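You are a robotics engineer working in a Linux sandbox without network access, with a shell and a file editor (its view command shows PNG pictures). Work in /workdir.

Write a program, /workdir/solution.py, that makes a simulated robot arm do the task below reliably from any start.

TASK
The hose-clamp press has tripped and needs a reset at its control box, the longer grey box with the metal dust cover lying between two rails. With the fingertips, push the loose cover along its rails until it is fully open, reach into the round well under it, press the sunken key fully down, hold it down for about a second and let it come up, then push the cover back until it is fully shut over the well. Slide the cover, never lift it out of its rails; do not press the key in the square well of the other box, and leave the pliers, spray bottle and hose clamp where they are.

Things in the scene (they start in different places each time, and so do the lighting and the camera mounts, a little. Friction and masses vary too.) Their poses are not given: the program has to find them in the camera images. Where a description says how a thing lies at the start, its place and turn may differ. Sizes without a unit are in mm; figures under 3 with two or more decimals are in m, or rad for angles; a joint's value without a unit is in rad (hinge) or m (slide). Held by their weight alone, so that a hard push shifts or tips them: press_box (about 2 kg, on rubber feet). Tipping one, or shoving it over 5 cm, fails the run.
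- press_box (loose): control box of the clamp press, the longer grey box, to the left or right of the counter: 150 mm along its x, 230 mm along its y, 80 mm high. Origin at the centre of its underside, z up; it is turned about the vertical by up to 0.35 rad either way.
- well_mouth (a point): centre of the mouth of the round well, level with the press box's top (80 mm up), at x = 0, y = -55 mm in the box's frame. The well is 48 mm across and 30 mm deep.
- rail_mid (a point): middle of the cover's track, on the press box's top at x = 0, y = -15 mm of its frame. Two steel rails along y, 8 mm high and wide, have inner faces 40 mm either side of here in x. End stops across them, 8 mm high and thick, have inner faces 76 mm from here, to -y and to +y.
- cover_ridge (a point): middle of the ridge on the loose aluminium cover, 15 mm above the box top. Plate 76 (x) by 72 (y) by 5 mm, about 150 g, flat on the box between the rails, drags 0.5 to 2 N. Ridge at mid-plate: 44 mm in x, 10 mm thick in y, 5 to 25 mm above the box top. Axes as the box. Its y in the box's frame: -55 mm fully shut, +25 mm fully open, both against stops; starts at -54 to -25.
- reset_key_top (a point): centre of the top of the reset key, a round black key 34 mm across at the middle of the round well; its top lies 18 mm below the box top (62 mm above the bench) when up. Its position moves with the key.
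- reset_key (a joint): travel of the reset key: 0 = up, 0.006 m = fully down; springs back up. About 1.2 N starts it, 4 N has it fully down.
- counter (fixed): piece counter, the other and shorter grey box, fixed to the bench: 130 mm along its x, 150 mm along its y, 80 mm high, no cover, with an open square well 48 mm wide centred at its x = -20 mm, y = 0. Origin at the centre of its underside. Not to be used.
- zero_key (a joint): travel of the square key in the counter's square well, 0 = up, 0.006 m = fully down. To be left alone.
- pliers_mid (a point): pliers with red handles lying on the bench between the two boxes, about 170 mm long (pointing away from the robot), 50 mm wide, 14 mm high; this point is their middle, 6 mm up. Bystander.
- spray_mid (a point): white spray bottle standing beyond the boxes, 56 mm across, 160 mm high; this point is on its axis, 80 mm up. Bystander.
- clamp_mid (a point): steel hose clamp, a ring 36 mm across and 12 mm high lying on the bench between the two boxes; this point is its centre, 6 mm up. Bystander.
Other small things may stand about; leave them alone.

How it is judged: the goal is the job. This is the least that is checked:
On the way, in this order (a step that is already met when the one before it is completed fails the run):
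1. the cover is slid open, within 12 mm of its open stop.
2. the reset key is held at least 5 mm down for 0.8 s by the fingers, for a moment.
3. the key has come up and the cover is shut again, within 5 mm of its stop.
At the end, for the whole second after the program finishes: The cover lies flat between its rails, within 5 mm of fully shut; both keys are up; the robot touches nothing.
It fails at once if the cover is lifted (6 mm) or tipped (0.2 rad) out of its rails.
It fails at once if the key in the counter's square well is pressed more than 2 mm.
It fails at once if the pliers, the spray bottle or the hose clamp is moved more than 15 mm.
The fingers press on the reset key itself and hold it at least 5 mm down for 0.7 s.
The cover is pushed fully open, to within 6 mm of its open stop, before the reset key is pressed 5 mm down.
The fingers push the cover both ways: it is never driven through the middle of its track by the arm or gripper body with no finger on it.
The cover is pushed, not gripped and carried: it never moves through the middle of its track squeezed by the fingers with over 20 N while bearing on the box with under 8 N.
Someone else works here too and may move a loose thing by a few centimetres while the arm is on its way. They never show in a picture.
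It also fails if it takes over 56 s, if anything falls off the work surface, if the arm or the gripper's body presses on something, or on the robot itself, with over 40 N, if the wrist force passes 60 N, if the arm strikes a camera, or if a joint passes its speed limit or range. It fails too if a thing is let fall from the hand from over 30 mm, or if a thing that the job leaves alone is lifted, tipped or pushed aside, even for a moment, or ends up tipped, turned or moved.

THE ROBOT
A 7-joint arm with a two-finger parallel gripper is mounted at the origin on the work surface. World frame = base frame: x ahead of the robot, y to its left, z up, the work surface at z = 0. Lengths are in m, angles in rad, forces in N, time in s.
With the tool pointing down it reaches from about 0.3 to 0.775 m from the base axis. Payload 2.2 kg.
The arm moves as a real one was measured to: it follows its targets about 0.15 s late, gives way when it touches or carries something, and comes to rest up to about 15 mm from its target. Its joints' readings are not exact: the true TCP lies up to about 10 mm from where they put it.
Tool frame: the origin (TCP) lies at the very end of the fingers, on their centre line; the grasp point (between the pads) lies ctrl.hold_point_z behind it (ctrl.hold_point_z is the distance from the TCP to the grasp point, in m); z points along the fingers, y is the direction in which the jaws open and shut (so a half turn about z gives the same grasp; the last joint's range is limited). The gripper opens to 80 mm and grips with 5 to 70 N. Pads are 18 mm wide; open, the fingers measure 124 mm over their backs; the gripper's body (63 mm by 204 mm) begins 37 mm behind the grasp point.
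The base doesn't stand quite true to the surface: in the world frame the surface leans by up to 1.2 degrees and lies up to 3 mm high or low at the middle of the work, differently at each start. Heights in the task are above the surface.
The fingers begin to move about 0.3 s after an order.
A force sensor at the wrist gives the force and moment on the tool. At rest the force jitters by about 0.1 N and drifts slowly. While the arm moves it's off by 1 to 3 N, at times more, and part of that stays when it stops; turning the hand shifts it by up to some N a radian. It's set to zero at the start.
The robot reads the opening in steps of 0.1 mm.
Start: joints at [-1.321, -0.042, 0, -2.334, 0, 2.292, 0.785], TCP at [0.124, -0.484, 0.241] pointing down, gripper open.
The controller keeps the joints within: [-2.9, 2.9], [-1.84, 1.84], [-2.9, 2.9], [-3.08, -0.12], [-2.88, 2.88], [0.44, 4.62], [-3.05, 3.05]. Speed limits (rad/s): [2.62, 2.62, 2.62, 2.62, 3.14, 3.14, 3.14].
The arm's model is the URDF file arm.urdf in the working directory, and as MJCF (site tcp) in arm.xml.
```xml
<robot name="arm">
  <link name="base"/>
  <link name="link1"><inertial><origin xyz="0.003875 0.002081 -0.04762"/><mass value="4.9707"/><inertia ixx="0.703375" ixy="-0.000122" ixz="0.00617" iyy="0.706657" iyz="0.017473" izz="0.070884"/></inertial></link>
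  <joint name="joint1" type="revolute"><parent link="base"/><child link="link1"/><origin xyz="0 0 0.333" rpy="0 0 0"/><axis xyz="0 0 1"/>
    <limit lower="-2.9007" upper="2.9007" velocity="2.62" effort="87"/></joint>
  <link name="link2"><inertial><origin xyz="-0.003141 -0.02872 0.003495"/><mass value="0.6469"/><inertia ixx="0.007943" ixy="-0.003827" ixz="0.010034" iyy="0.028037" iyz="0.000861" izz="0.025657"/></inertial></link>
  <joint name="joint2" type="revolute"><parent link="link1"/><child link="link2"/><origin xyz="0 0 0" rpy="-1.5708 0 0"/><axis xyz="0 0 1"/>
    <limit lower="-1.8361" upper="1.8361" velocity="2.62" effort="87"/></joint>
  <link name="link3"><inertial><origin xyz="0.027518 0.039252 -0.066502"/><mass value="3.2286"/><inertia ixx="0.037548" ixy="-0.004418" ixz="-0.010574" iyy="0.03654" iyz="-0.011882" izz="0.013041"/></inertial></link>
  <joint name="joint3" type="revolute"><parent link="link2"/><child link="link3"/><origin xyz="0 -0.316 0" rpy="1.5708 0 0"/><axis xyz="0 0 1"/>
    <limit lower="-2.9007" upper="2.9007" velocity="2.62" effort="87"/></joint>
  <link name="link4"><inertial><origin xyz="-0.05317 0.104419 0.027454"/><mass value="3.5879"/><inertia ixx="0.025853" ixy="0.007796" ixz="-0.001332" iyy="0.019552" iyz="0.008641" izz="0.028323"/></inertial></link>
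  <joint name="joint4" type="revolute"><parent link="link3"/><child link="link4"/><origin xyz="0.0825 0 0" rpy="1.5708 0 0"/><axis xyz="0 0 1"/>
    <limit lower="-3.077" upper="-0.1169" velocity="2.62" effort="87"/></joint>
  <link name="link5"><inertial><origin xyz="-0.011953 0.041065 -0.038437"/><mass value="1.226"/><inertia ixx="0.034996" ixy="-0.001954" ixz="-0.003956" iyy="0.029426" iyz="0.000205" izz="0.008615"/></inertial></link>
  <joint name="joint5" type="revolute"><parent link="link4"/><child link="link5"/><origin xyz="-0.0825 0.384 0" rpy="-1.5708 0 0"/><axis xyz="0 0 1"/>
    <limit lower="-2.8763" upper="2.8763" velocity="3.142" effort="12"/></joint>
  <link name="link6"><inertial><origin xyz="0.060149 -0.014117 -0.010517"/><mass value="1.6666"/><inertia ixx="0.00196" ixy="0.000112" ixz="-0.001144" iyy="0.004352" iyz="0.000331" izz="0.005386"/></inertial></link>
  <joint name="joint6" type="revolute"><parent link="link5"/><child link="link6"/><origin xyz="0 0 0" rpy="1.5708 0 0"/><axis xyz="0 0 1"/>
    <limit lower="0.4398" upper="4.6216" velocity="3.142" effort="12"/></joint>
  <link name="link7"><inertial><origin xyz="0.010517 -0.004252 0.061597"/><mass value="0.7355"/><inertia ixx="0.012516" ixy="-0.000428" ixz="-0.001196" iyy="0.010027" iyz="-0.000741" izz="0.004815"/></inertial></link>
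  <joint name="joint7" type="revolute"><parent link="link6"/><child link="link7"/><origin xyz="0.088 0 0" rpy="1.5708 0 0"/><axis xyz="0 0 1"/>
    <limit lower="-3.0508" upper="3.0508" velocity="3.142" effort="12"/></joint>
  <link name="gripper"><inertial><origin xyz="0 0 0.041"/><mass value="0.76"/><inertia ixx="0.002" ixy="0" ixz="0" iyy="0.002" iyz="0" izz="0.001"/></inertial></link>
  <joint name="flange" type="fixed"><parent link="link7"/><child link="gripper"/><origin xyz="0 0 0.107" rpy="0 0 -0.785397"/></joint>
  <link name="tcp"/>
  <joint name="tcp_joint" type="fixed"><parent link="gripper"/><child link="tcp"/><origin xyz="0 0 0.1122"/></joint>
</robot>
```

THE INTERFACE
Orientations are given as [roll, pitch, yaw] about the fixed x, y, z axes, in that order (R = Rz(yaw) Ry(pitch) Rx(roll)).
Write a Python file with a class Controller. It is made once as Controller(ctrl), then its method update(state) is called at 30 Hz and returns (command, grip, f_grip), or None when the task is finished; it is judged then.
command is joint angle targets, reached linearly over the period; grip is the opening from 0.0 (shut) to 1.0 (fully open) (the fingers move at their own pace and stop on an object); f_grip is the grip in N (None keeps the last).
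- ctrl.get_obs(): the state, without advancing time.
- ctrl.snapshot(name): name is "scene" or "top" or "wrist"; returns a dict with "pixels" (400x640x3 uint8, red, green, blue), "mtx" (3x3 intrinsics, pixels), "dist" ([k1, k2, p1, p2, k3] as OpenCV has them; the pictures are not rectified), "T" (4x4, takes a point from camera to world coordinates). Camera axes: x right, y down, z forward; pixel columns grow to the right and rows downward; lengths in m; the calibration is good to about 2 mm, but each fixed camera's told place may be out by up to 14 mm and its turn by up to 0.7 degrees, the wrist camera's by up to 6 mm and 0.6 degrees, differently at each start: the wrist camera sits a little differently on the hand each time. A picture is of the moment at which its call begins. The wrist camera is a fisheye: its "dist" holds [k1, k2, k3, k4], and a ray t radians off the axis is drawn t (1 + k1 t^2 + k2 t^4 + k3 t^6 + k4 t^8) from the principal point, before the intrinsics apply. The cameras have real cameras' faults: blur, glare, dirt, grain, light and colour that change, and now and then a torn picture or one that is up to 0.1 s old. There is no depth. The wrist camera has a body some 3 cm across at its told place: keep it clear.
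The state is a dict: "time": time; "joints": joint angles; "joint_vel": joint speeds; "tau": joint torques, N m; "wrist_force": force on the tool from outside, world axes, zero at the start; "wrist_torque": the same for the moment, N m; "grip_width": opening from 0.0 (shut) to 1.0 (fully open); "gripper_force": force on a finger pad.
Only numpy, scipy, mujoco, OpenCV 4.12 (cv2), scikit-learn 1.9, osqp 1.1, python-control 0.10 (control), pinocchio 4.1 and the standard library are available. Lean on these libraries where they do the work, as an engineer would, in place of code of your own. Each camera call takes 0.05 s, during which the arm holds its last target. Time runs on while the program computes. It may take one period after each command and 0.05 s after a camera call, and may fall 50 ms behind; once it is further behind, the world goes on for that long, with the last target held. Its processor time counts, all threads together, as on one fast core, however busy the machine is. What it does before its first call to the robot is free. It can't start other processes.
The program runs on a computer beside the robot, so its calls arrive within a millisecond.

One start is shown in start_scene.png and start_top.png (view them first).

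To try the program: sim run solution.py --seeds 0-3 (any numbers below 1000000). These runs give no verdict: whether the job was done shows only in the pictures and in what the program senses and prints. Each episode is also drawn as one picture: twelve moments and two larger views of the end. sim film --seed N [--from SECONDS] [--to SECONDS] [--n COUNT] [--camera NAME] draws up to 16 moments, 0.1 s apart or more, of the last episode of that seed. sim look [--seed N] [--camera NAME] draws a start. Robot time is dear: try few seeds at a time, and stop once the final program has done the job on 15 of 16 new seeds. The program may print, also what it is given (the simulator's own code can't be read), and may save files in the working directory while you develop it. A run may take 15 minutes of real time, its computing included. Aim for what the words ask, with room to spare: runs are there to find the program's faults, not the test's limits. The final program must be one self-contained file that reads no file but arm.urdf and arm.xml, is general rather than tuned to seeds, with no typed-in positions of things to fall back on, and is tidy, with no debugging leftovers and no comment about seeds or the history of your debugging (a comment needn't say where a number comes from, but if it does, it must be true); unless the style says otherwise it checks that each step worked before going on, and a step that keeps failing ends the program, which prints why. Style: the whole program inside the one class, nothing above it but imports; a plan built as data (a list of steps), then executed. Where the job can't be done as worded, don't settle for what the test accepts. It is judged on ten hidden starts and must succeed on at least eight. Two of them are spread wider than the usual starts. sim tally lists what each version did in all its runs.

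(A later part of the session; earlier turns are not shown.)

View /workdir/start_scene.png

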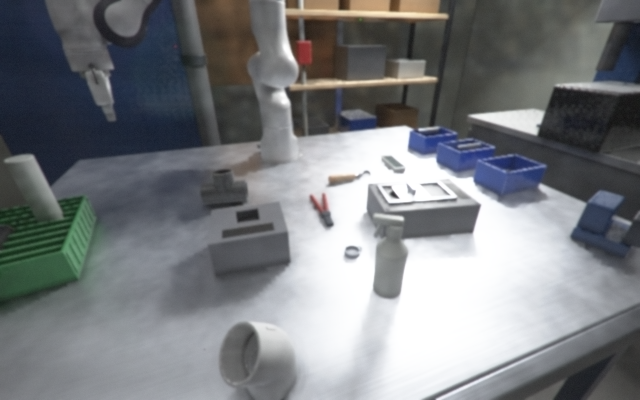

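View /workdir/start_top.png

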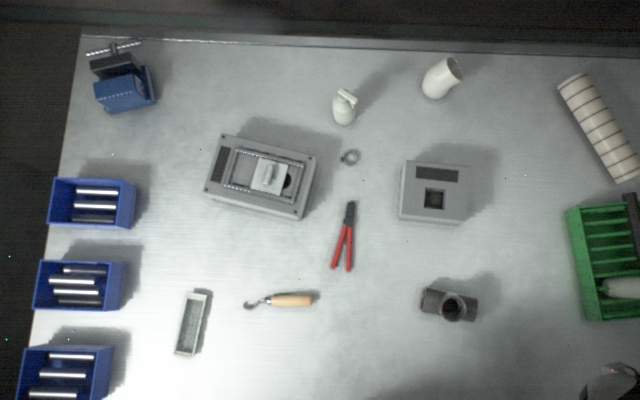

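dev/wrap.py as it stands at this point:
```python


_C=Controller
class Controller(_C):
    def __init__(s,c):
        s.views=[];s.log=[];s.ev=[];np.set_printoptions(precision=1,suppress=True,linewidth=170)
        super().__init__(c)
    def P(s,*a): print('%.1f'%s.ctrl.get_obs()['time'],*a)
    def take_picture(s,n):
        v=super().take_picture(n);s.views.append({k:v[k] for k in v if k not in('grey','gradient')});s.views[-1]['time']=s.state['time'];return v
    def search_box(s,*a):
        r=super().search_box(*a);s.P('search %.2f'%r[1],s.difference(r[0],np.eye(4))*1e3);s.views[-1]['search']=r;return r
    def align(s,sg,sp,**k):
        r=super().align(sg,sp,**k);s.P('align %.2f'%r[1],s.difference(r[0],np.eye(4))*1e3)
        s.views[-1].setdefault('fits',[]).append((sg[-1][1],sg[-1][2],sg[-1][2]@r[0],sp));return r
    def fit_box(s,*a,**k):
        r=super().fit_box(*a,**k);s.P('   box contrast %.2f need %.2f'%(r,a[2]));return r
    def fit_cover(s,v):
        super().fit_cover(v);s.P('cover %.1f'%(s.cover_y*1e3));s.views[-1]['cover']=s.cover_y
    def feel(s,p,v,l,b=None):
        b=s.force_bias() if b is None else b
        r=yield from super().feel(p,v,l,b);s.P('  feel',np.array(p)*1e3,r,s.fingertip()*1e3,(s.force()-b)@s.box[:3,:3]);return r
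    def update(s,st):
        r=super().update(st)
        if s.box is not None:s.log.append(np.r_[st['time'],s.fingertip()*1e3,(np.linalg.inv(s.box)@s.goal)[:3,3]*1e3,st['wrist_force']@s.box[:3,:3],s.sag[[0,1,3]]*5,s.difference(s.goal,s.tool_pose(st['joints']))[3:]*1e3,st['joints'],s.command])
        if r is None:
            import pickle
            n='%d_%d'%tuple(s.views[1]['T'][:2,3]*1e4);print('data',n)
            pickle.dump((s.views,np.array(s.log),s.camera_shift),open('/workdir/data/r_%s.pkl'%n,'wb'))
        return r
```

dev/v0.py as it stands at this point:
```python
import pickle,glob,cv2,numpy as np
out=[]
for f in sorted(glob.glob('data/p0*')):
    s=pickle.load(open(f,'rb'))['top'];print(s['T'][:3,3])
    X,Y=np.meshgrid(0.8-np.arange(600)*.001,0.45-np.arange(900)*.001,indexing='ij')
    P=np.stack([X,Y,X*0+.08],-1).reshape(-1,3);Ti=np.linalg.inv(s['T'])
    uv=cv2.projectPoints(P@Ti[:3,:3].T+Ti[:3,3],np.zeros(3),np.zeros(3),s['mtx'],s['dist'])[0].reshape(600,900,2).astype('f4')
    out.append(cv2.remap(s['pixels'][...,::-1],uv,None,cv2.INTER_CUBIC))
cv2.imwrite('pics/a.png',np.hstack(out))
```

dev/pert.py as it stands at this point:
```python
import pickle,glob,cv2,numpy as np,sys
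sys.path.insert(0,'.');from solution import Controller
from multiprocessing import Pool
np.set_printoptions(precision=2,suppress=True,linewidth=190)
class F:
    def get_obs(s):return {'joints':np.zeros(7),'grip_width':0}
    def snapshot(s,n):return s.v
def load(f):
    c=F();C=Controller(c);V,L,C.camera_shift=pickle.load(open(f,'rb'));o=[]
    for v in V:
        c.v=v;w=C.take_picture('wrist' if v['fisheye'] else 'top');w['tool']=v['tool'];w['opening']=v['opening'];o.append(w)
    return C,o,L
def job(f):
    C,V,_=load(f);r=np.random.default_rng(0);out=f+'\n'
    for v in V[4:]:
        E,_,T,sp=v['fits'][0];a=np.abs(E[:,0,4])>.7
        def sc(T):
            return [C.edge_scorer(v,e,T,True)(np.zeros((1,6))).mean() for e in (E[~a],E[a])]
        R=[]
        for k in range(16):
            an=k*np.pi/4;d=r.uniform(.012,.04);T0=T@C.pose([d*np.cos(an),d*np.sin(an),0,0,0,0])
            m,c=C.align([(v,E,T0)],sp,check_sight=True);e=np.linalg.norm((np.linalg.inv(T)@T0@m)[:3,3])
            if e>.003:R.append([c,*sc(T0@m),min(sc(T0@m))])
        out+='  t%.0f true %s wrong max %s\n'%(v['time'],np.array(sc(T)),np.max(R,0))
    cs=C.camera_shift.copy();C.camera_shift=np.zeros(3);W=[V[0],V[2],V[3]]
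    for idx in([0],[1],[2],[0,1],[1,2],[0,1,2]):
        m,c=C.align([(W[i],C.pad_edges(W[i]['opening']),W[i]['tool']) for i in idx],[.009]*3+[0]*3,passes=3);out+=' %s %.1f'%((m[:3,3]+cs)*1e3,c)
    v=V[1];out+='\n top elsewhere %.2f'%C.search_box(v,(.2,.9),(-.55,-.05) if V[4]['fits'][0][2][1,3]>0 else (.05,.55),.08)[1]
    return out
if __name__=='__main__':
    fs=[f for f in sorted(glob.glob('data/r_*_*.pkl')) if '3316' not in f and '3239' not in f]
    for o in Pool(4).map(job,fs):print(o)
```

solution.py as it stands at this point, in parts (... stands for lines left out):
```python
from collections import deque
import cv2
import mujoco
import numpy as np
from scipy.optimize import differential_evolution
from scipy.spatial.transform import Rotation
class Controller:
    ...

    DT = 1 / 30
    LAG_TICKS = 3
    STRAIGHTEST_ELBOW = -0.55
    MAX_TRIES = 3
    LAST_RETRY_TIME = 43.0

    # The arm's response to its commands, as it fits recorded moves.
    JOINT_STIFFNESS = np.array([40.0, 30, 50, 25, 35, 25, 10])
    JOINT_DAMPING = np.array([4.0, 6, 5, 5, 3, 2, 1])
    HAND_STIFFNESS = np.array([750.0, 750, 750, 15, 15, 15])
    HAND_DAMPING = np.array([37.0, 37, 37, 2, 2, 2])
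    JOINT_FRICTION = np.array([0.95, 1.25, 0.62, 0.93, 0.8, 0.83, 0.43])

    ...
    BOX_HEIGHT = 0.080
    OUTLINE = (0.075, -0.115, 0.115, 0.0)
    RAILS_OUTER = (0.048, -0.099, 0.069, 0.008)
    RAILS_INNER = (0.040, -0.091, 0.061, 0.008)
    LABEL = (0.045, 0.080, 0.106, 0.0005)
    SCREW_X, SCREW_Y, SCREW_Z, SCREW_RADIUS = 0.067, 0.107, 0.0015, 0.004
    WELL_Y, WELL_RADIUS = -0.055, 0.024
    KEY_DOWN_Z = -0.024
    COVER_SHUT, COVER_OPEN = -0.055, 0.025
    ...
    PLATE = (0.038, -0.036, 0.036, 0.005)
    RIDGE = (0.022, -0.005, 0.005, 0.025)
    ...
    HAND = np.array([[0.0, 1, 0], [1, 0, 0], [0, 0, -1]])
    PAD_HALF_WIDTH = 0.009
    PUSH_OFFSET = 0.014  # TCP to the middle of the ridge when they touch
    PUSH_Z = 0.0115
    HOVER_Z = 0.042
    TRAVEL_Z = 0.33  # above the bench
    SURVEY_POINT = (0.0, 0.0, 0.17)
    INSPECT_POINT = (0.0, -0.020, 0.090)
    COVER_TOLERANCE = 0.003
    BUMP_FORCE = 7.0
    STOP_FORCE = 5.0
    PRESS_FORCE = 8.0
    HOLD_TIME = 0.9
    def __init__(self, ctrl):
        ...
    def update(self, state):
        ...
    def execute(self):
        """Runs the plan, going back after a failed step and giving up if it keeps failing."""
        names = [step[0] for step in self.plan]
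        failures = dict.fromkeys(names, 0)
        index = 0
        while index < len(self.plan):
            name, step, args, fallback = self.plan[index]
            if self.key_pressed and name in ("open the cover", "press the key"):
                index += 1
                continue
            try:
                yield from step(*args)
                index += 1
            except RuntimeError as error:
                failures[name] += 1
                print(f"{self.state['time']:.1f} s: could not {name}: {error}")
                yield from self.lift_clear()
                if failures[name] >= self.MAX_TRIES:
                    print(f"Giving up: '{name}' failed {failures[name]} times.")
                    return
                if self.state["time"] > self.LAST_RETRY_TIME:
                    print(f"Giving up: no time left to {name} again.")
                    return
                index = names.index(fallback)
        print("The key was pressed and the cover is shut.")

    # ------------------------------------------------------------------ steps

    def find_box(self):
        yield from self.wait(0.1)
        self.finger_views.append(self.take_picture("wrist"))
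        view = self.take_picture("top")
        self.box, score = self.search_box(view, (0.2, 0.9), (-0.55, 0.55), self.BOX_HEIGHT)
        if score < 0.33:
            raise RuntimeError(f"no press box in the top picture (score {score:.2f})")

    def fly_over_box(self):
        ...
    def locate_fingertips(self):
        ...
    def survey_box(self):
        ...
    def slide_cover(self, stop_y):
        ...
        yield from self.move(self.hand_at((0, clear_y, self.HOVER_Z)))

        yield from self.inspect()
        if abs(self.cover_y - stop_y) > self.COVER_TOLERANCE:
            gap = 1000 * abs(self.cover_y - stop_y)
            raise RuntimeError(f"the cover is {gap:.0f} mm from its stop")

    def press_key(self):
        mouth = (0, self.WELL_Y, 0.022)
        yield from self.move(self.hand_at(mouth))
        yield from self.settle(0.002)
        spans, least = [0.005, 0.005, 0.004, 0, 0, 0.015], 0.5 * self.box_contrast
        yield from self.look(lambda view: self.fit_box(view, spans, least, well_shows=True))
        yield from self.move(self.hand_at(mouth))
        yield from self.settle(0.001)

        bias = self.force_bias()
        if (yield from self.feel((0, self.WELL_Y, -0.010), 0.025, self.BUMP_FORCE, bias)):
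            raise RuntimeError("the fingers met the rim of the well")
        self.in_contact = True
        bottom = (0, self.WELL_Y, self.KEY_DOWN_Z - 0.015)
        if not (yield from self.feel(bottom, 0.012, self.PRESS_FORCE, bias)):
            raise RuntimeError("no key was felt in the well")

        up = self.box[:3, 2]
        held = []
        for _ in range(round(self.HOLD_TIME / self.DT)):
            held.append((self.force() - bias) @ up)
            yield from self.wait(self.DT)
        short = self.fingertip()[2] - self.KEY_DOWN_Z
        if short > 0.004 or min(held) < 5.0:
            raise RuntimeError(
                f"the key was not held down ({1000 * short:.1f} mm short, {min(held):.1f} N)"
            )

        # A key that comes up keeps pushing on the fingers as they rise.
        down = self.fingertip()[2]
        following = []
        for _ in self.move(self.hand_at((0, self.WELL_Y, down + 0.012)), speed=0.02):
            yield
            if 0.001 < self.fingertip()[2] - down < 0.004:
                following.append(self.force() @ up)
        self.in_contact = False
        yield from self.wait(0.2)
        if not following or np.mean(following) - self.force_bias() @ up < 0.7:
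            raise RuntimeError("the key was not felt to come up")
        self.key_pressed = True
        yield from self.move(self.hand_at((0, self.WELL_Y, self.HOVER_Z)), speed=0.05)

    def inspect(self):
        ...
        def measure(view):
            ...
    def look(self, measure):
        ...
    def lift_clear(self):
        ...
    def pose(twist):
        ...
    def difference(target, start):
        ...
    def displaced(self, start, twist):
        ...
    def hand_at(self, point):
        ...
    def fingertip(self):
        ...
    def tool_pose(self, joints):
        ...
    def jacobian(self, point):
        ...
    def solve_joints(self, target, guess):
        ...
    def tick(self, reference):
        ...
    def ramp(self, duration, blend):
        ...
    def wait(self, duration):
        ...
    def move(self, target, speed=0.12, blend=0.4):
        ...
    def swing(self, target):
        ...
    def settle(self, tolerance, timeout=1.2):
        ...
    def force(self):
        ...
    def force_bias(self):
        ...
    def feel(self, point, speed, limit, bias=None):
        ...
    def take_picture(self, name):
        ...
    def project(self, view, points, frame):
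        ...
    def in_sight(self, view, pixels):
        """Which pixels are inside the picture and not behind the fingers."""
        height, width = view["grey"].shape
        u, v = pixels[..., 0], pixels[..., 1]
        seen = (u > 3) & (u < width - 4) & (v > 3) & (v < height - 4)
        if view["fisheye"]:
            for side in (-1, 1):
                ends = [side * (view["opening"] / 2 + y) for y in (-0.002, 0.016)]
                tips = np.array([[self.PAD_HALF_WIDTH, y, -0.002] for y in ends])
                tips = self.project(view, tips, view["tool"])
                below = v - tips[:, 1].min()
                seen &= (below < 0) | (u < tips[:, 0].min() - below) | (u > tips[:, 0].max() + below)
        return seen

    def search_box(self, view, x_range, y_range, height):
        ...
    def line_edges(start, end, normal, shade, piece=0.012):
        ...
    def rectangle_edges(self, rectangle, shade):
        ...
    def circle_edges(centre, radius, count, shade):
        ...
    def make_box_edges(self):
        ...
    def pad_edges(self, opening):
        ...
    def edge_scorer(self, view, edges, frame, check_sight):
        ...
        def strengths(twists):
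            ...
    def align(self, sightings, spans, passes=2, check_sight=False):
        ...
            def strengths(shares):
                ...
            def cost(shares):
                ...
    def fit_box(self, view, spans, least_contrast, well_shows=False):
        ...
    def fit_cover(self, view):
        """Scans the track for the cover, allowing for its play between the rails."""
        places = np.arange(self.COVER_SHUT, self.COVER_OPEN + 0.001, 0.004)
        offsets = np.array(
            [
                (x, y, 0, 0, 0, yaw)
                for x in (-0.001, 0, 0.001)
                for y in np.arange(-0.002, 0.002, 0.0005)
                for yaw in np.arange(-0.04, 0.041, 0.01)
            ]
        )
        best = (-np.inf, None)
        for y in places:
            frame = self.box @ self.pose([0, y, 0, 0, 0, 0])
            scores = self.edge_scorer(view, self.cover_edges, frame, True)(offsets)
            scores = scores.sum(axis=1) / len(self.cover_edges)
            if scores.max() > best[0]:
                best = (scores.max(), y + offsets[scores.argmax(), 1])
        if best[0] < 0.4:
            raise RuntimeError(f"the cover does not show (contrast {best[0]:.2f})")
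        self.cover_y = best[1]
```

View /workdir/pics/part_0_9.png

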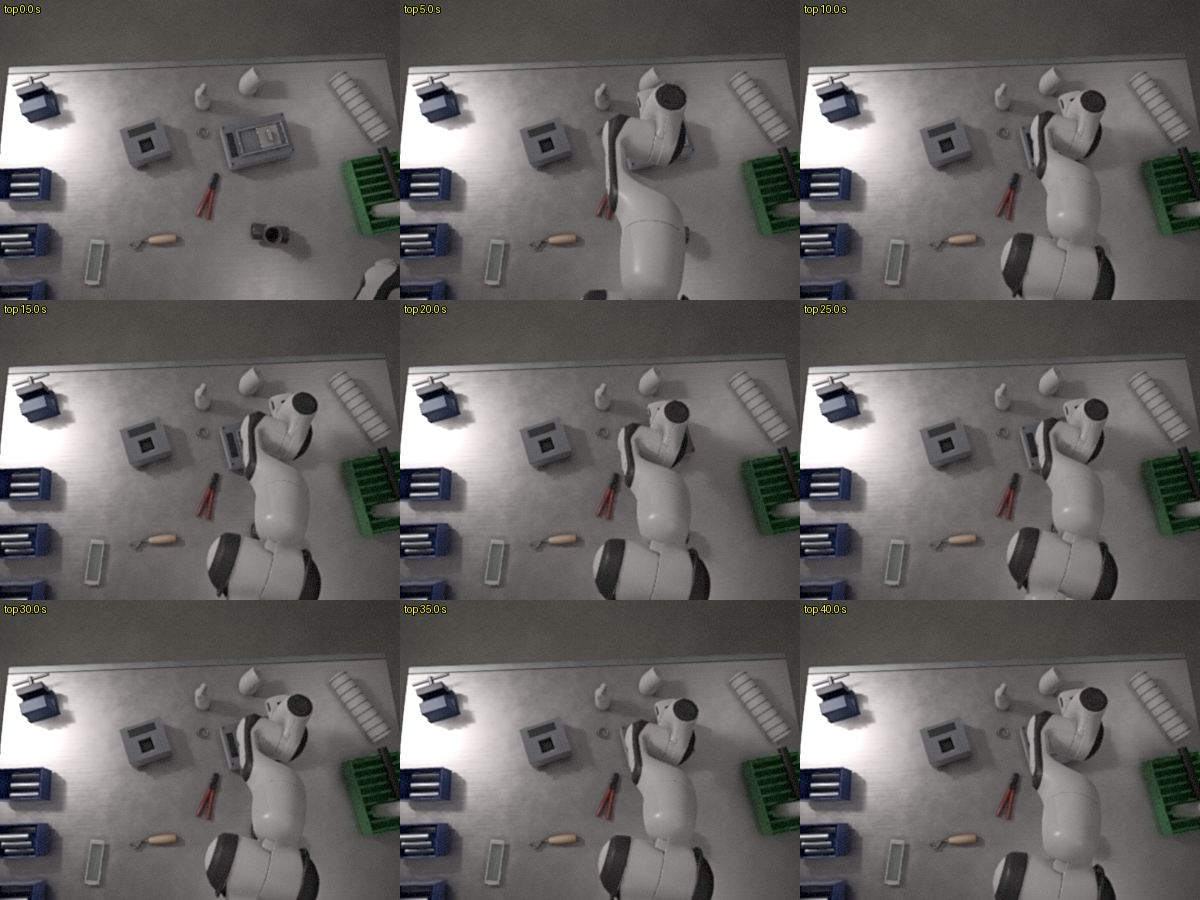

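```bash
cd /workdir; python - <<'E'
s=open('solution.py').read()
def rep(a,b):
    global s
    assert a in s,a
    s=s.replace(a,b)
rep('''                seen &= (below < 0) | (u < tips[:, 0].min() - below) | (u > tips[:, 0].max() + below)
''','''                left, right = tips[:, 0].min() - below, tips[:, 0].max() + below
                seen &= (below < 0) | (u < left) | (u > right)
''')
rep('''        self.box, score = self.search_box(view, (0.2''','''        box, score = self.search_box(view, (0.2''')
rep('''top picture (score {score:.2f})")
''','''top picture (score {score:.2f})")
        self.box = box
''')
rep('''    def press_key(self):
''','''    def press_key(self):
        """Centres on the well, presses the key to its stop, holds it and lets it come up."""
''')
rep('''    def find_box(self):
''','''    def find_box(self):
        """Searches the whole reach of the arm in the top picture."""
''')
rep('''            if self.key_pressed and name''','''            # Once the key has been pressed, a retry only has the cover left to shut.
            if self.key_pressed and name''')
rep("as it fits recorded moves.","checked against recorded moves.")
open('solution.py','w').write(s)
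E
sim run solution.py --seeds 1000-1007
```

```text
seed 1000: ran (34.23 s, 0.32 s of it while the program computed)
  peaks (forces smoothed over 0.04 s; joint_speed as a share of its limit): {'wrist_N': 9.81, 'joint_speed': 0.32}
  printed:
    The key was pressed and the cover is shut.
seed 1001: ran (34.52 s, 0.4 s of it while the program computed)
  peaks (forces smoothed over 0.04 s; joint_speed as a share of its limit): {'wrist_N': 9.61, 'joint_speed': 0.33}
  printed:
    The key was pressed and the cover is shut.
seed 1002: ran (36.79 s, 0.44 s of it while the program computed)
  peaks (forces smoothed over 0.04 s; joint_speed as a share of its limit): {'wrist_N': 9.97, 'joint_speed': 0.32}
  printed:
    32.7 s: could not shut the cover: the cover is 73 mm from its stop
    The key was pressed and the cover is shut.
seed 1003: ran (34.97 s, 0.42 s of it while the program computed)
  peaks (forces smoothed over 0.04 s; joint_speed as a share of its limit): {'wrist_N': 10.45, 'joint_speed': 0.38}
  printed:
    The key was pressed and the cover is shut.
seed 1004: ran (34.19 s, 0.41 s of it while the program computed)
  peaks (forces smoothed over 0.04 s; joint_speed as a share of its limit): {'wrist_N': 8.55, 'joint_speed': 0.38}
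  printed:
    The key was pressed and the cover is shut.
seed 1005: ran (33.86 s, 0.44 s of it while the program computed)
  peaks (forces smoothed over 0.04 s; joint_speed as a share of its limit): {'wrist_N': 8.79, 'joint_speed': 0.38}
  printed:
    The key was pressed and the cover is shut.
seed 1006: ran (34.0 s, 0.32 s of it while the program computed)
  peaks (forces smoothed over 0.04 s; joint_speed as a share of its limit): {'wrist_N': 10.26, 'joint_speed': 0.32}
  printed:
    The key was pressed and the cover is shut.
seed 1007: ran (34.13 s, 0.44 s of it while the program computed)
  peaks (forces smoothed over 0.04 s; joint_speed as a share of its limit): {'wrist_N': 9.88, 'joint_speed': 0.32}
  printed:
    The key was pressed and the cover is shut.
seed 1000 drawn, picture: /workdir/pics/film_24_1000.png
seed 1001 drawn, picture: /workdir/pics/film_24_1001.png
seed 1002 drawn, picture: /workdir/pics/film_24_1002.png
seed 1003 drawn, picture: /workdir/pics/film_24_1003.png
seed 1004 drawn, picture: /workdir/pics/film_24_1004.png
seed 1005 drawn, picture: /workdir/pics/film_24_1005.png
seed 1006 drawn, picture: /workdir/pics/film_24_1006.png
seed 1007 drawn, picture: /workdir/pics/film_24_1007.png
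8 run
```

```bash
cd /workdir; cat solution.py dev/wrap.py > dev/dbg.py; sim run dev/dbg.py --seeds 1002 | tee o.txt | grep -E "cover|data|contrast"; python - <<'E'
import pickle,re,cv2,numpy as np
n=re.search(r'data (\S+)',open('o.txt').read())[1]
V=pickle.load(open('data/r_%s.pkl'%n,'rb'))[0]
I=[v['pixels'][...,::-1] for v in V if 'cover' in v]
while len(I)%2:I.append(I[0]*0)
cv2.imwrite('pics/a.png',np.vstack([np.hstack(I[i:i+2]) for i in range(0,len(I),2)]))
E
rm o.txt
```

View /workdir/pics/a.png

```text
    6.6    box contrast 1.81 need 0.70
    7.8    box contrast 1.69 need 1.19
    7.8 cover -27.5
    15.5    box contrast 1.68 need 1.19
    15.5 cover 24.5
    16.6    box contrast 1.09 need 0.90
    33.0    box contrast 1.70 need 1.19
    33.0 cover 18.0
    32.8 s: could not shut the cover: the cover is 73 mm from its stop
    34.3    box contrast 1.76 need 0.70
    35.7    box contrast 1.71 need 1.16
    35.7 cover -56.0
    The key was pressed and the cover is shut.
    data 3259_122
```

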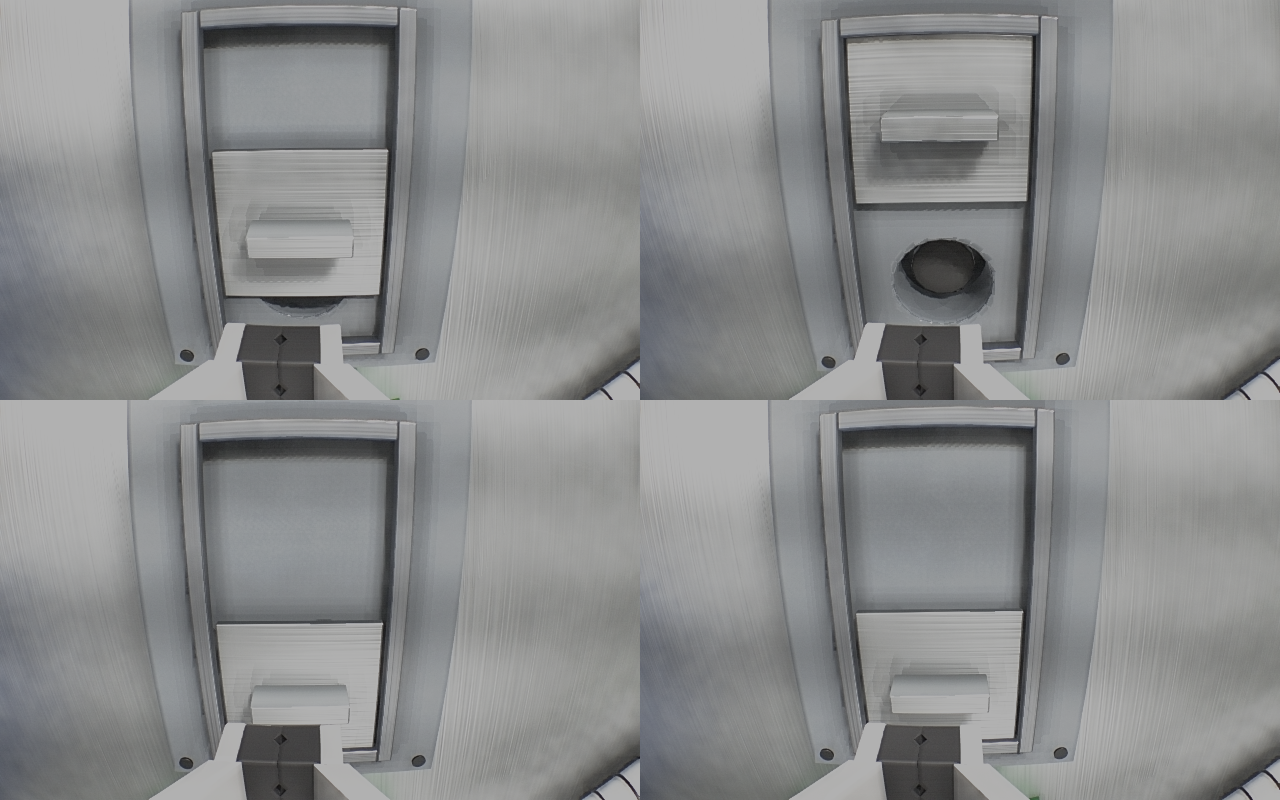

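```bash
cd /workdir; cat > dev/cov.py <<'E'
import sys,glob;sys.path.insert(0,'dev')
from pert import *
def job(f):
    C,V,_=load(f);o=[]
    off=np.array([(x,y,0,0,0,a) for x in(-.001,0,.001) for y in np.arange(-.002,.002,.0005) for a in np.arange(-.04,.041,.01)])
    ys=np.arange(-.055,.026,.004)
    for v in V:
        if 'cover' not in v:continue
        T=v['fits'][0][2];true=v['cover'] if abs(v['cover']-.018)>.001 else -.055;S=[]
        P=C.rectangle_edges(C.PLATE,1);R=C.rectangle_edges(C.RIDGE,0)
        gy=np.arange(-.088,.059,.002);G=np.stack(np.meshgrid(np.linspace(-.03,.03,13),gy,[.005]),-1)[:,:,0];px=C.project(v,G,T);ok=C.in_sight(v,px);g=cv2.remap(v['grey'],px.astype('f4'),None,1)
        for y in ys:
            F_=T@C.pose([0,y,0,0,0,0]);p=C.edge_scorer(v,P,F_,True)(off)
            try:r=C.edge_scorer(v,R,F_,True)(off)
            except RuntimeError:r=p[:,:0]
            a=np.hstack([p,r]);ins=(abs(gy-y)<.036)[:,None];reg=np.median(g[ins&ok])-np.median(g[~ins&ok])
            S.append([a.sum(1).max()/len(C.cover_edges),a.mean(1).max(),(p.mean(1)+r.mean(1)).max()/2,reg])
        S=np.array(S);near=abs(ys-true)<.004;far=abs(ys-true)>.008
        o.append(np.r_[true*1e3,S[near].max(0),S[near].max(0)[:3]-S[far].max(0)[:3]])
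    return np.array(o)
if __name__=='__main__':
    fs=sorted(glob.glob('data/r_*_*.pkl'))
    print(np.vstack(Pool(4).map(job,fs)))
E
OMP_NUM_THREADS=1 python dev/cov.py
```

```text
[[-46.     1.83   2.31   2.2    0.18   0.46   0.84   0.77]
 [ 24.5    2.16   2.16   2.09   0.27   0.83   0.67   0.72]
 [-55.5    1.43   2.32   2.03   0.21   0.28   0.91   0.66]
 [-43.     1.7    2.14   2.05   0.08   0.55   0.99   0.83]
 [ 25.     2.07   2.07   2.07   0.28   0.73   0.69   0.76]
 [-55.     1.35   2.3    2.29   0.1    0.21   1.03   1.04]
 [-38.5    2.01   2.01   1.83   0.24   0.87   0.67   0.54]
 [ 25.     1.79   1.79   1.78   0.13   0.55   0.29   0.41]
 [-55.     1.36   2.11   1.95   0.24   0.15   0.74   0.56]
 [-35.5    1.97   2.39   2.21   0.14   0.57   0.73   0.69]
 [ 24.5    2.23   2.23   2.04   0.35   0.79   0.42   0.44]
 [-56.     1.36   2.58   2.31   0.16   0.09   0.95   0.9 ]
 [-28.5    2.43   2.43   2.28   0.15   0.97   0.58   0.01]
 [ 24.     2.22   2.22   2.13   0.34   0.79   0.35   0.54]
 [-56.     1.48   2.4    2.18   0.16   0.11   0.94   0.73]
 [-32.5    2.15   2.15   1.78   0.08   0.81   0.54   0.23]
 [ 26.     1.84   1.84   1.81   0.27   0.61   0.61   0.62]
 [-55.5    1.43   2.31   1.76   0.07   0.25   0.83   0.4 ]
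 [-27.5    2.24   2.24   1.92   0.11   0.81   0.44   0.15]
 [ 24.5    2.04   2.04   1.89   0.21   0.58   0.35   0.34]
 [-55.     1.38   2.34   1.73   0.16  -0.     0.93   0.42]
 [-56.     1.7    2.14   1.95   0.14   0.32   0.69   0.59]
 [-31.5    1.99   1.99   1.64   0.05   0.79   0.48   0.16]
 [ 24.     1.79   1.79   1.47   0.04   0.63   0.47   0.26]
 [-55.5    1.32   1.87   1.56   0.05   0.04   0.59   0.56]
 [-40.5    1.89   2.29   2.12   0.13   0.55   0.61   0.54]
 [-41.     2.15   2.29   2.08   0.14   0.88   0.68   0.56]
 [ 25.     1.96   1.96   1.84   0.21   0.7    0.7    0.63]
 [-56.     1.44   2.45   2.1    0.18   0.22   1.04   0.75]
 [-47.     1.79   2.25   2.14   0.28   0.54   1.     0.96]
 [ 25.     1.94   1.94   1.85   0.3    0.63   0.53   0.5 ]
 [ 25.     1.97   1.97   1.9    0.3    0.71   0.61   0.6 ]
 [-55.     1.39   2.25   1.95   0.28   0.25   0.98   0.74]
 [-53.     1.87   2.35   2.17   0.19   0.5    0.74   0.66]
 [ 24.5    2.08   2.08   1.94   0.29   0.8    0.8    0.71]
 [-55.5    1.57   2.55   2.23   0.17   0.29   0.94   0.71]]
```

```bash
cd /workdir; python - <<'E'
s=open('solution.py').read()
def rep(a,b):
    global s
    assert a in s,a
    s=s.replace(a,b)
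rep('''frame, True)(offsets)
            scores = scores.sum(axis=1) / len(self.cover_edges)
''','''frame, True)(offsets).mean(axis=1)
''')
rep("if best[0] < 0.4:","if best[0] < 0.9:")
rep("0.5 * self.box_contrast","0.43 * self.box_contrast")
open('solution.py','w').write(s)
E
sim run solution.py --seeds 2000-2007 | grep -v "printed:"
```

```text
seed 2000: ran (34.87 s, 0.45 s of it while the program computed)
  peaks (forces smoothed over 0.04 s; joint_speed as a share of its limit): {'wrist_N': 9.82, 'joint_speed': 0.32}
    The key was pressed and the cover is shut.
seed 2001: ran (34.3 s, 0.42 s of it while the program computed)
  peaks (forces smoothed over 0.04 s; joint_speed as a share of its limit): {'wrist_N': 8.62, 'joint_speed': 0.32}
    The key was pressed and the cover is shut.
seed 2002: ran (34.4 s, 0.55 s of it while the program computed)
  peaks (forces smoothed over 0.04 s; joint_speed as a share of its limit): {'wrist_N': 9.66, 'joint_speed': 0.32}
    The key was pressed and the cover is shut.
seed 2003: ran (35.52 s, 0.43 s of it while the program computed)
  peaks (forces smoothed over 0.04 s; joint_speed as a share of its limit): {'wrist_N': 10.32, 'joint_speed': 0.32}
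    The key was pressed and the cover is shut.
seed 2004: ran (34.62 s, 0.43 s of it while the program computed)
  peaks (forces smoothed over 0.04 s; joint_speed as a share of its limit): {'wrist_N': 10.4, 'joint_speed': 0.32}
    The key was pressed and the cover is shut.
seed 2005: ran (34.45 s, 0.47 s of it while the program computed)
  peaks (forces smoothed over 0.04 s; joint_speed as a share of its limit): {'wrist_N': 10.1, 'joint_speed': 0.38}
    The key was pressed and the cover is shut.
seed 2006: ran (34.39 s, 0.47 s of it while the program computed)
  peaks (forces smoothed over 0.04 s; joint_speed as a share of its limit): {'wrist_N': 10.02, 'joint_speed': 0.38}
    The key was pressed and the cover is shut.
seed 2007: ran (34.71 s, 0.69 s of it while the program computed)
  peaks (forces smoothed over 0.04 s; joint_speed as a share of its limit): {'wrist_N': 10.01, 'joint_speed': 0.32}
    The key was pressed and the cover is shut.
seed 2000 drawn, picture: /workdir/pics/film_33_2000.png
seed 2001 drawn, picture: /workdir/pics/film_33_2001.png
seed 2002 drawn, picture: /workdir/pics/film_33_2002.png
seed 2003 drawn, picture: /workdir/pics/film_33_2003.png
seed 2004 drawn, picture: /workdir/pics/film_33_2004.png
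seed 2005 drawn, picture: /workdir/pics/film_33_2005.png
seed 2006 drawn, picture: /workdir/pics/film_33_2006.png
seed 2007 drawn, picture: /workdir/pics/film_33_2007.png
8 run
```

```bash
cd /workdir; sim run solution.py --seeds 2008-2015 | grep -v "printed:"; python - <<'E'
import cv2,numpy as np,glob
for k,b in enumerate((2000,2008)):
    I=[]
    for s in range(b,b+8):
        f=cv2.imread(glob.glob('pics/film_*_%d.png'%s)[0])
        a=cv2.resize(np.vstack([f[:225,:300],f[450:675,900:]]),(400,450));a=np.hstack([a,f[675:,100:500],cv2.resize(f[675:,600:],(600,450))]);I.append(a)
    cv2.imwrite('pics/%s.png'%'ab'[k],cv2.resize(np.vstack([np.hstack(I[i:i+2]) for i in range(0,8,2)]),None,fx=.72,fy=.72,interpolation=cv2.INTER_AREA))
E
sim tally
```

View /workdir/pics/a.png

View /workdir/pics/b.png

```text
seed 2008: ran (33.85 s, 0.33 s of it while the program computed)
  peaks (forces smoothed over 0.04 s; joint_speed as a share of its limit): {'wrist_N': 9.08, 'joint_speed': 0.32}
    The key was pressed and the cover is shut.
seed 2009: ran (34.71 s, 0.53 s of it while the program computed)
  peaks (forces smoothed over 0.04 s; joint_speed as a share of its limit): {'wrist_N': 9.83, 'joint_speed': 0.38}
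    The key was pressed and the cover is shut.
seed 2010: ran (34.22 s, 0.5 s of it while the program computed)
  peaks (forces smoothed over 0.04 s; joint_speed as a share of its limit): {'wrist_N': 8.49, 'joint_speed': 0.38}
    The key was pressed and the cover is shut.
seed 2011: ran (34.66 s, 0.57 s of it while the program computed)
  peaks (forces smoothed over 0.04 s; joint_speed as a share of its limit): {'wrist_N': 10.21, 'joint_speed': 0.32}
    The key was pressed and the cover is shut.
seed 2012: ran (35.02 s, 0.57 s of it while the program computed)
  peaks (forces smoothed over 0.04 s; joint_speed as a share of its limit): {'wrist_N': 9.96, 'joint_speed': 0.38}
    The key was pressed and the cover is shut.
seed 2013: ran (34.9 s, 0.38 s of it while the program computed)
  peaks (forces smoothed over 0.04 s; joint_speed as a share of its limit): {'wrist_N': 10.19, 'joint_speed': 0.32}
    The key was pressed and the cover is shut.
seed 2014: ran (34.82 s, 0.4 s of it while the program computed)
  peaks (forces smoothed over 0.04 s; joint_speed as a share of its limit): {'wrist_N': 10.32, 'joint_speed': 0.39}
    The key was pressed and the cover is shut.
seed 2015: ran (34.35 s, 0.37 s of it while the program computed)
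  peaks (forces smoothed over 0.04 s; joint_speed as a share of its limit): {'wrist_N': 9.85, 'joint_speed': 0.32}
    The key was pressed and the cover is shut.
seed 2008 drawn, picture: /workdir/pics/film_41_2008.png
seed 2009 drawn, picture: /workdir/pics/film_41_2009.png
seed 2010 drawn, picture: /workdir/pics/film_41_2010.png
seed 2011 drawn, picture: /workdir/pics/film_41_2011.png
seed 2012 drawn, picture: /workdir/pics/film_41_2012.png
seed 2013 drawn, picture: /workdir/pics/film_41_2013.png
seed 2014 drawn, picture: /workdir/pics/film_41_2014.png
seed 2015 drawn, picture: /workdir/pics/film_41_2015.png
8 run
version 1, dev/probe0.py: 2 runs, on seeds 0-1; peak wrist force 0 N, highest fall 0 mm, largest shift of a thing to be left alone 0 mm
version 2, dev/probe1.py: 2 runs, on seeds 0-1; peak wrist force 2 N, highest fall 0 mm, largest shift of a thing to be left alone 0 mm
version 3, dev/dbg.py: 2 runs, on seeds 0-1; peak wrist force 15 N, highest fall 0 mm, largest shift of a thing to be left alone 0 mm
version 4, dev/dbg.py: 2 runs, on seeds 0-1; peak wrist force 10 N, highest fall 0 mm, largest shift of a thing to be left alone 0 mm
version 5, dev/dbg.py: 6 runs, on seeds 2-7; peak wrist force 10 N, highest fall 0 mm, largest shift of a thing to be left alone 0 mm
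version 6, dev/k1.py: 1 runs, on seeds 8; peak wrist force 10 N, highest fall 0 mm, largest shift of a thing to be left alone 0 mm
version 7, dev/k2.py: 1 runs, on seeds 9; peak wrist force 10 N, highest fall 0 mm, largest shift of a thing to be left alone 0 mm
version 8, solution.py: 8 runs, on seeds 1000-1007; peak wrist force 10 N, highest fall 0 mm, largest shift of a thing to be left alone 0 mm
version 9, dev/dbg.py: 1 runs, on seeds 1002; peak wrist force 10 N, highest fall 0 mm, largest shift of a thing to be left alone 0 mm
version 10, solution.py as it stands: 16 runs, on seeds 2000-2015; peak wrist force 10 N, highest fall 0 mm, largest shift of a thing to be left alone 0 mm
```

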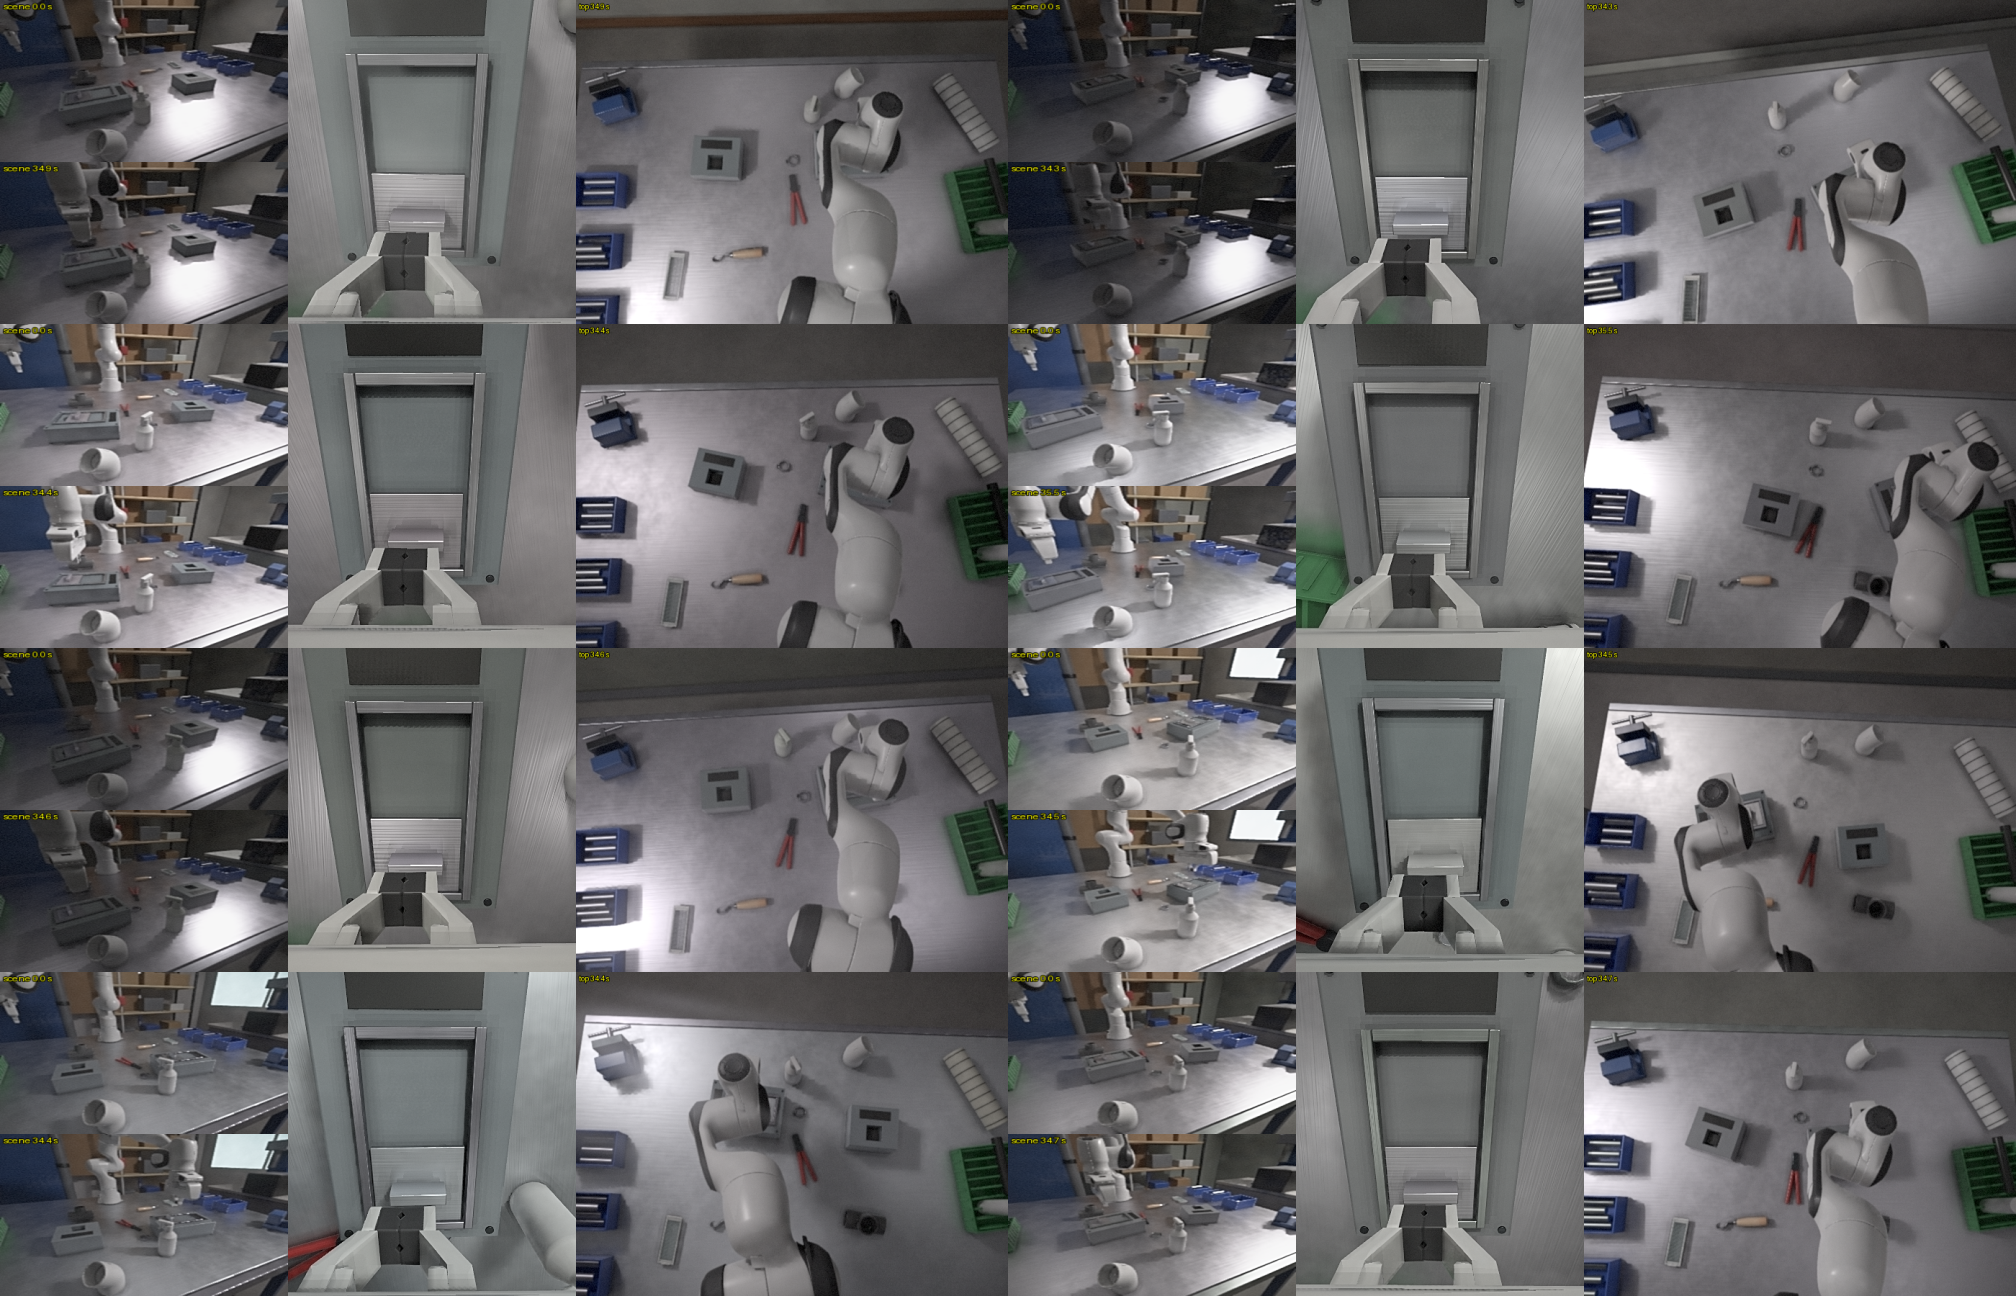

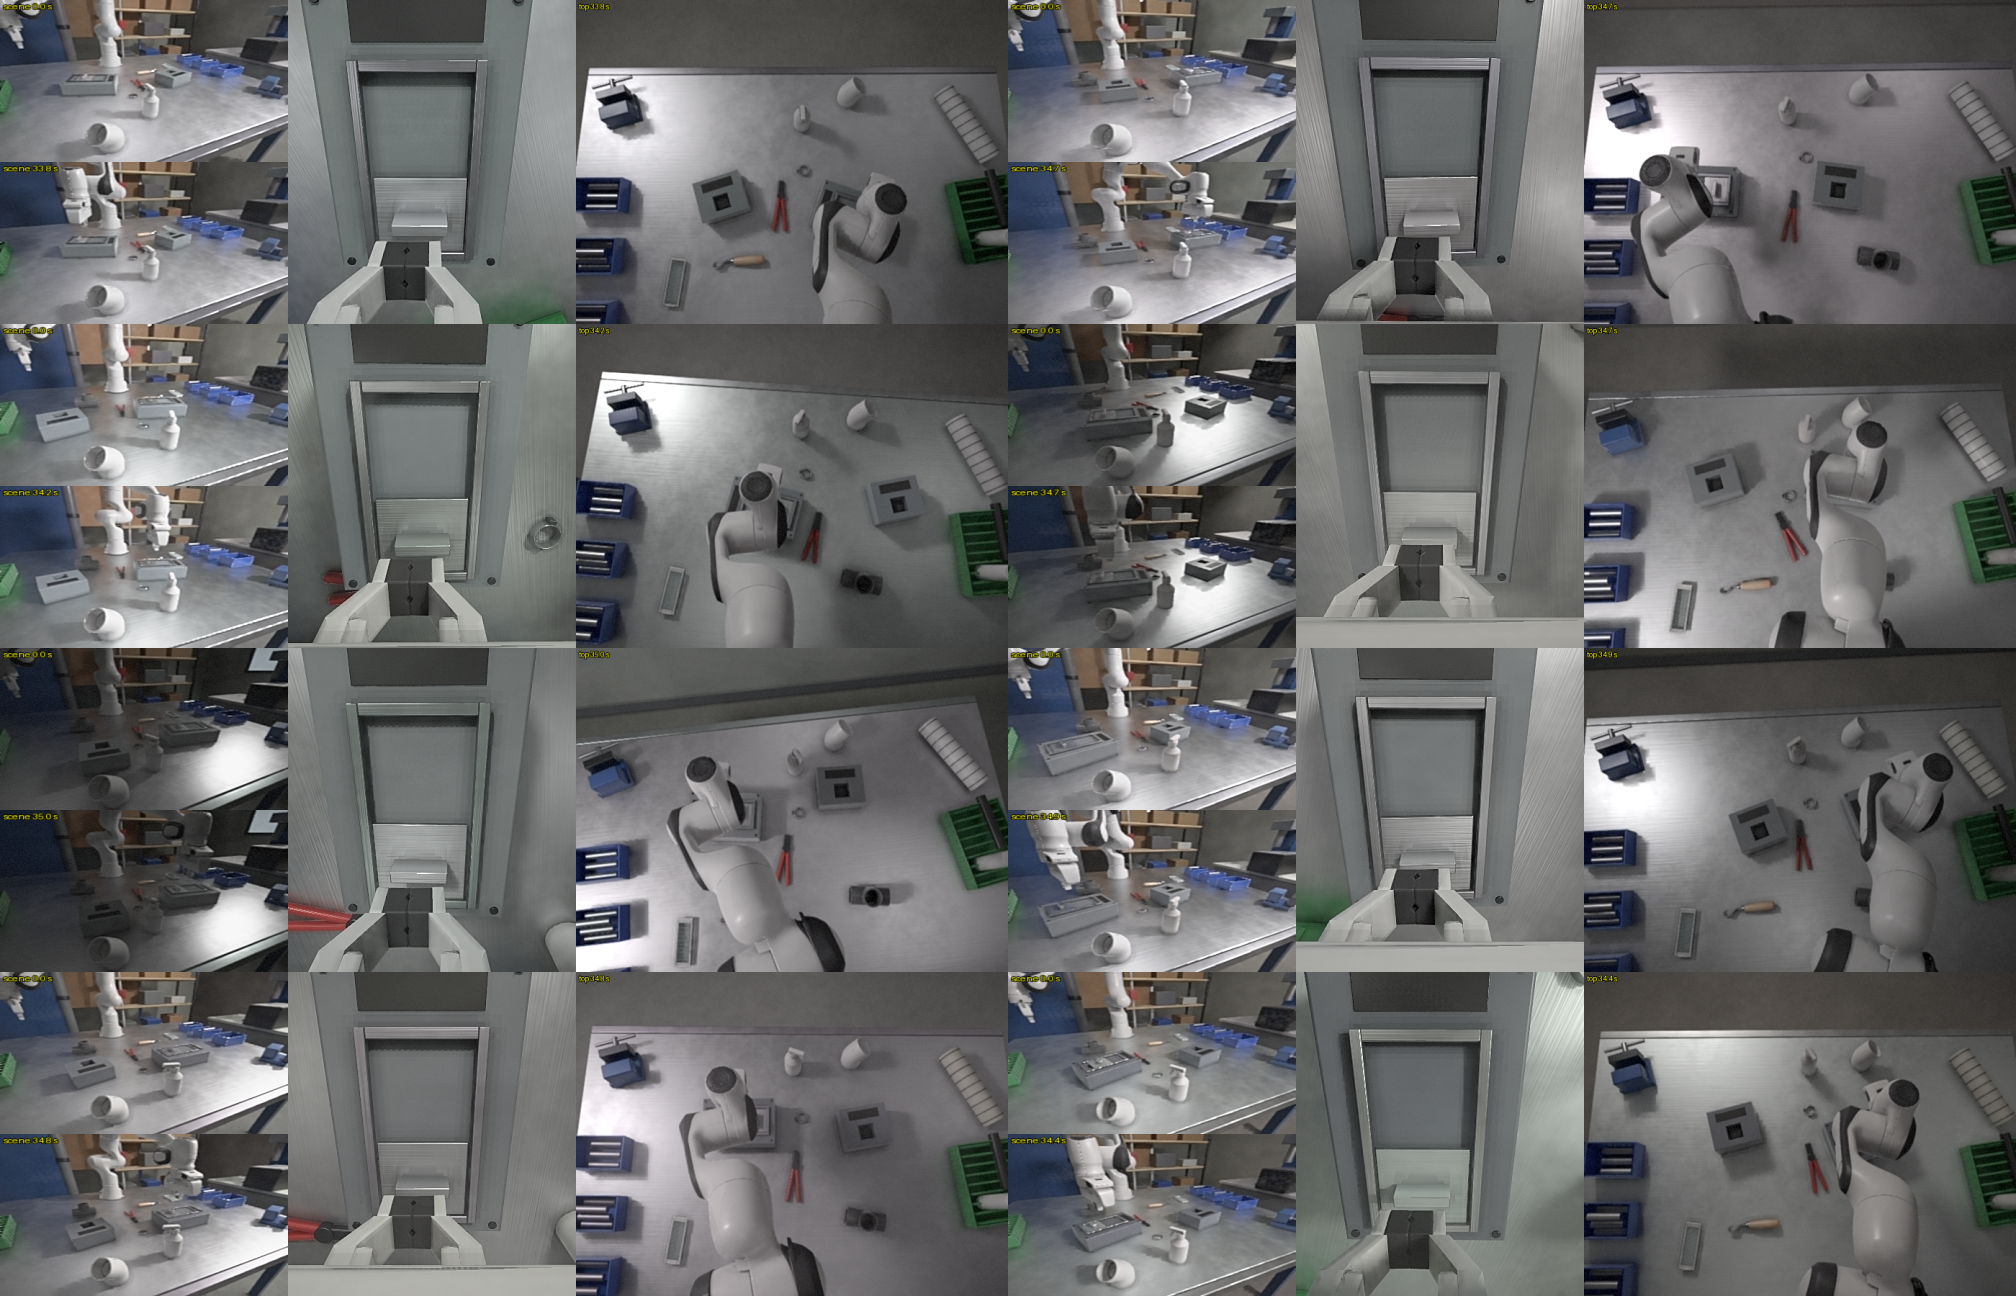

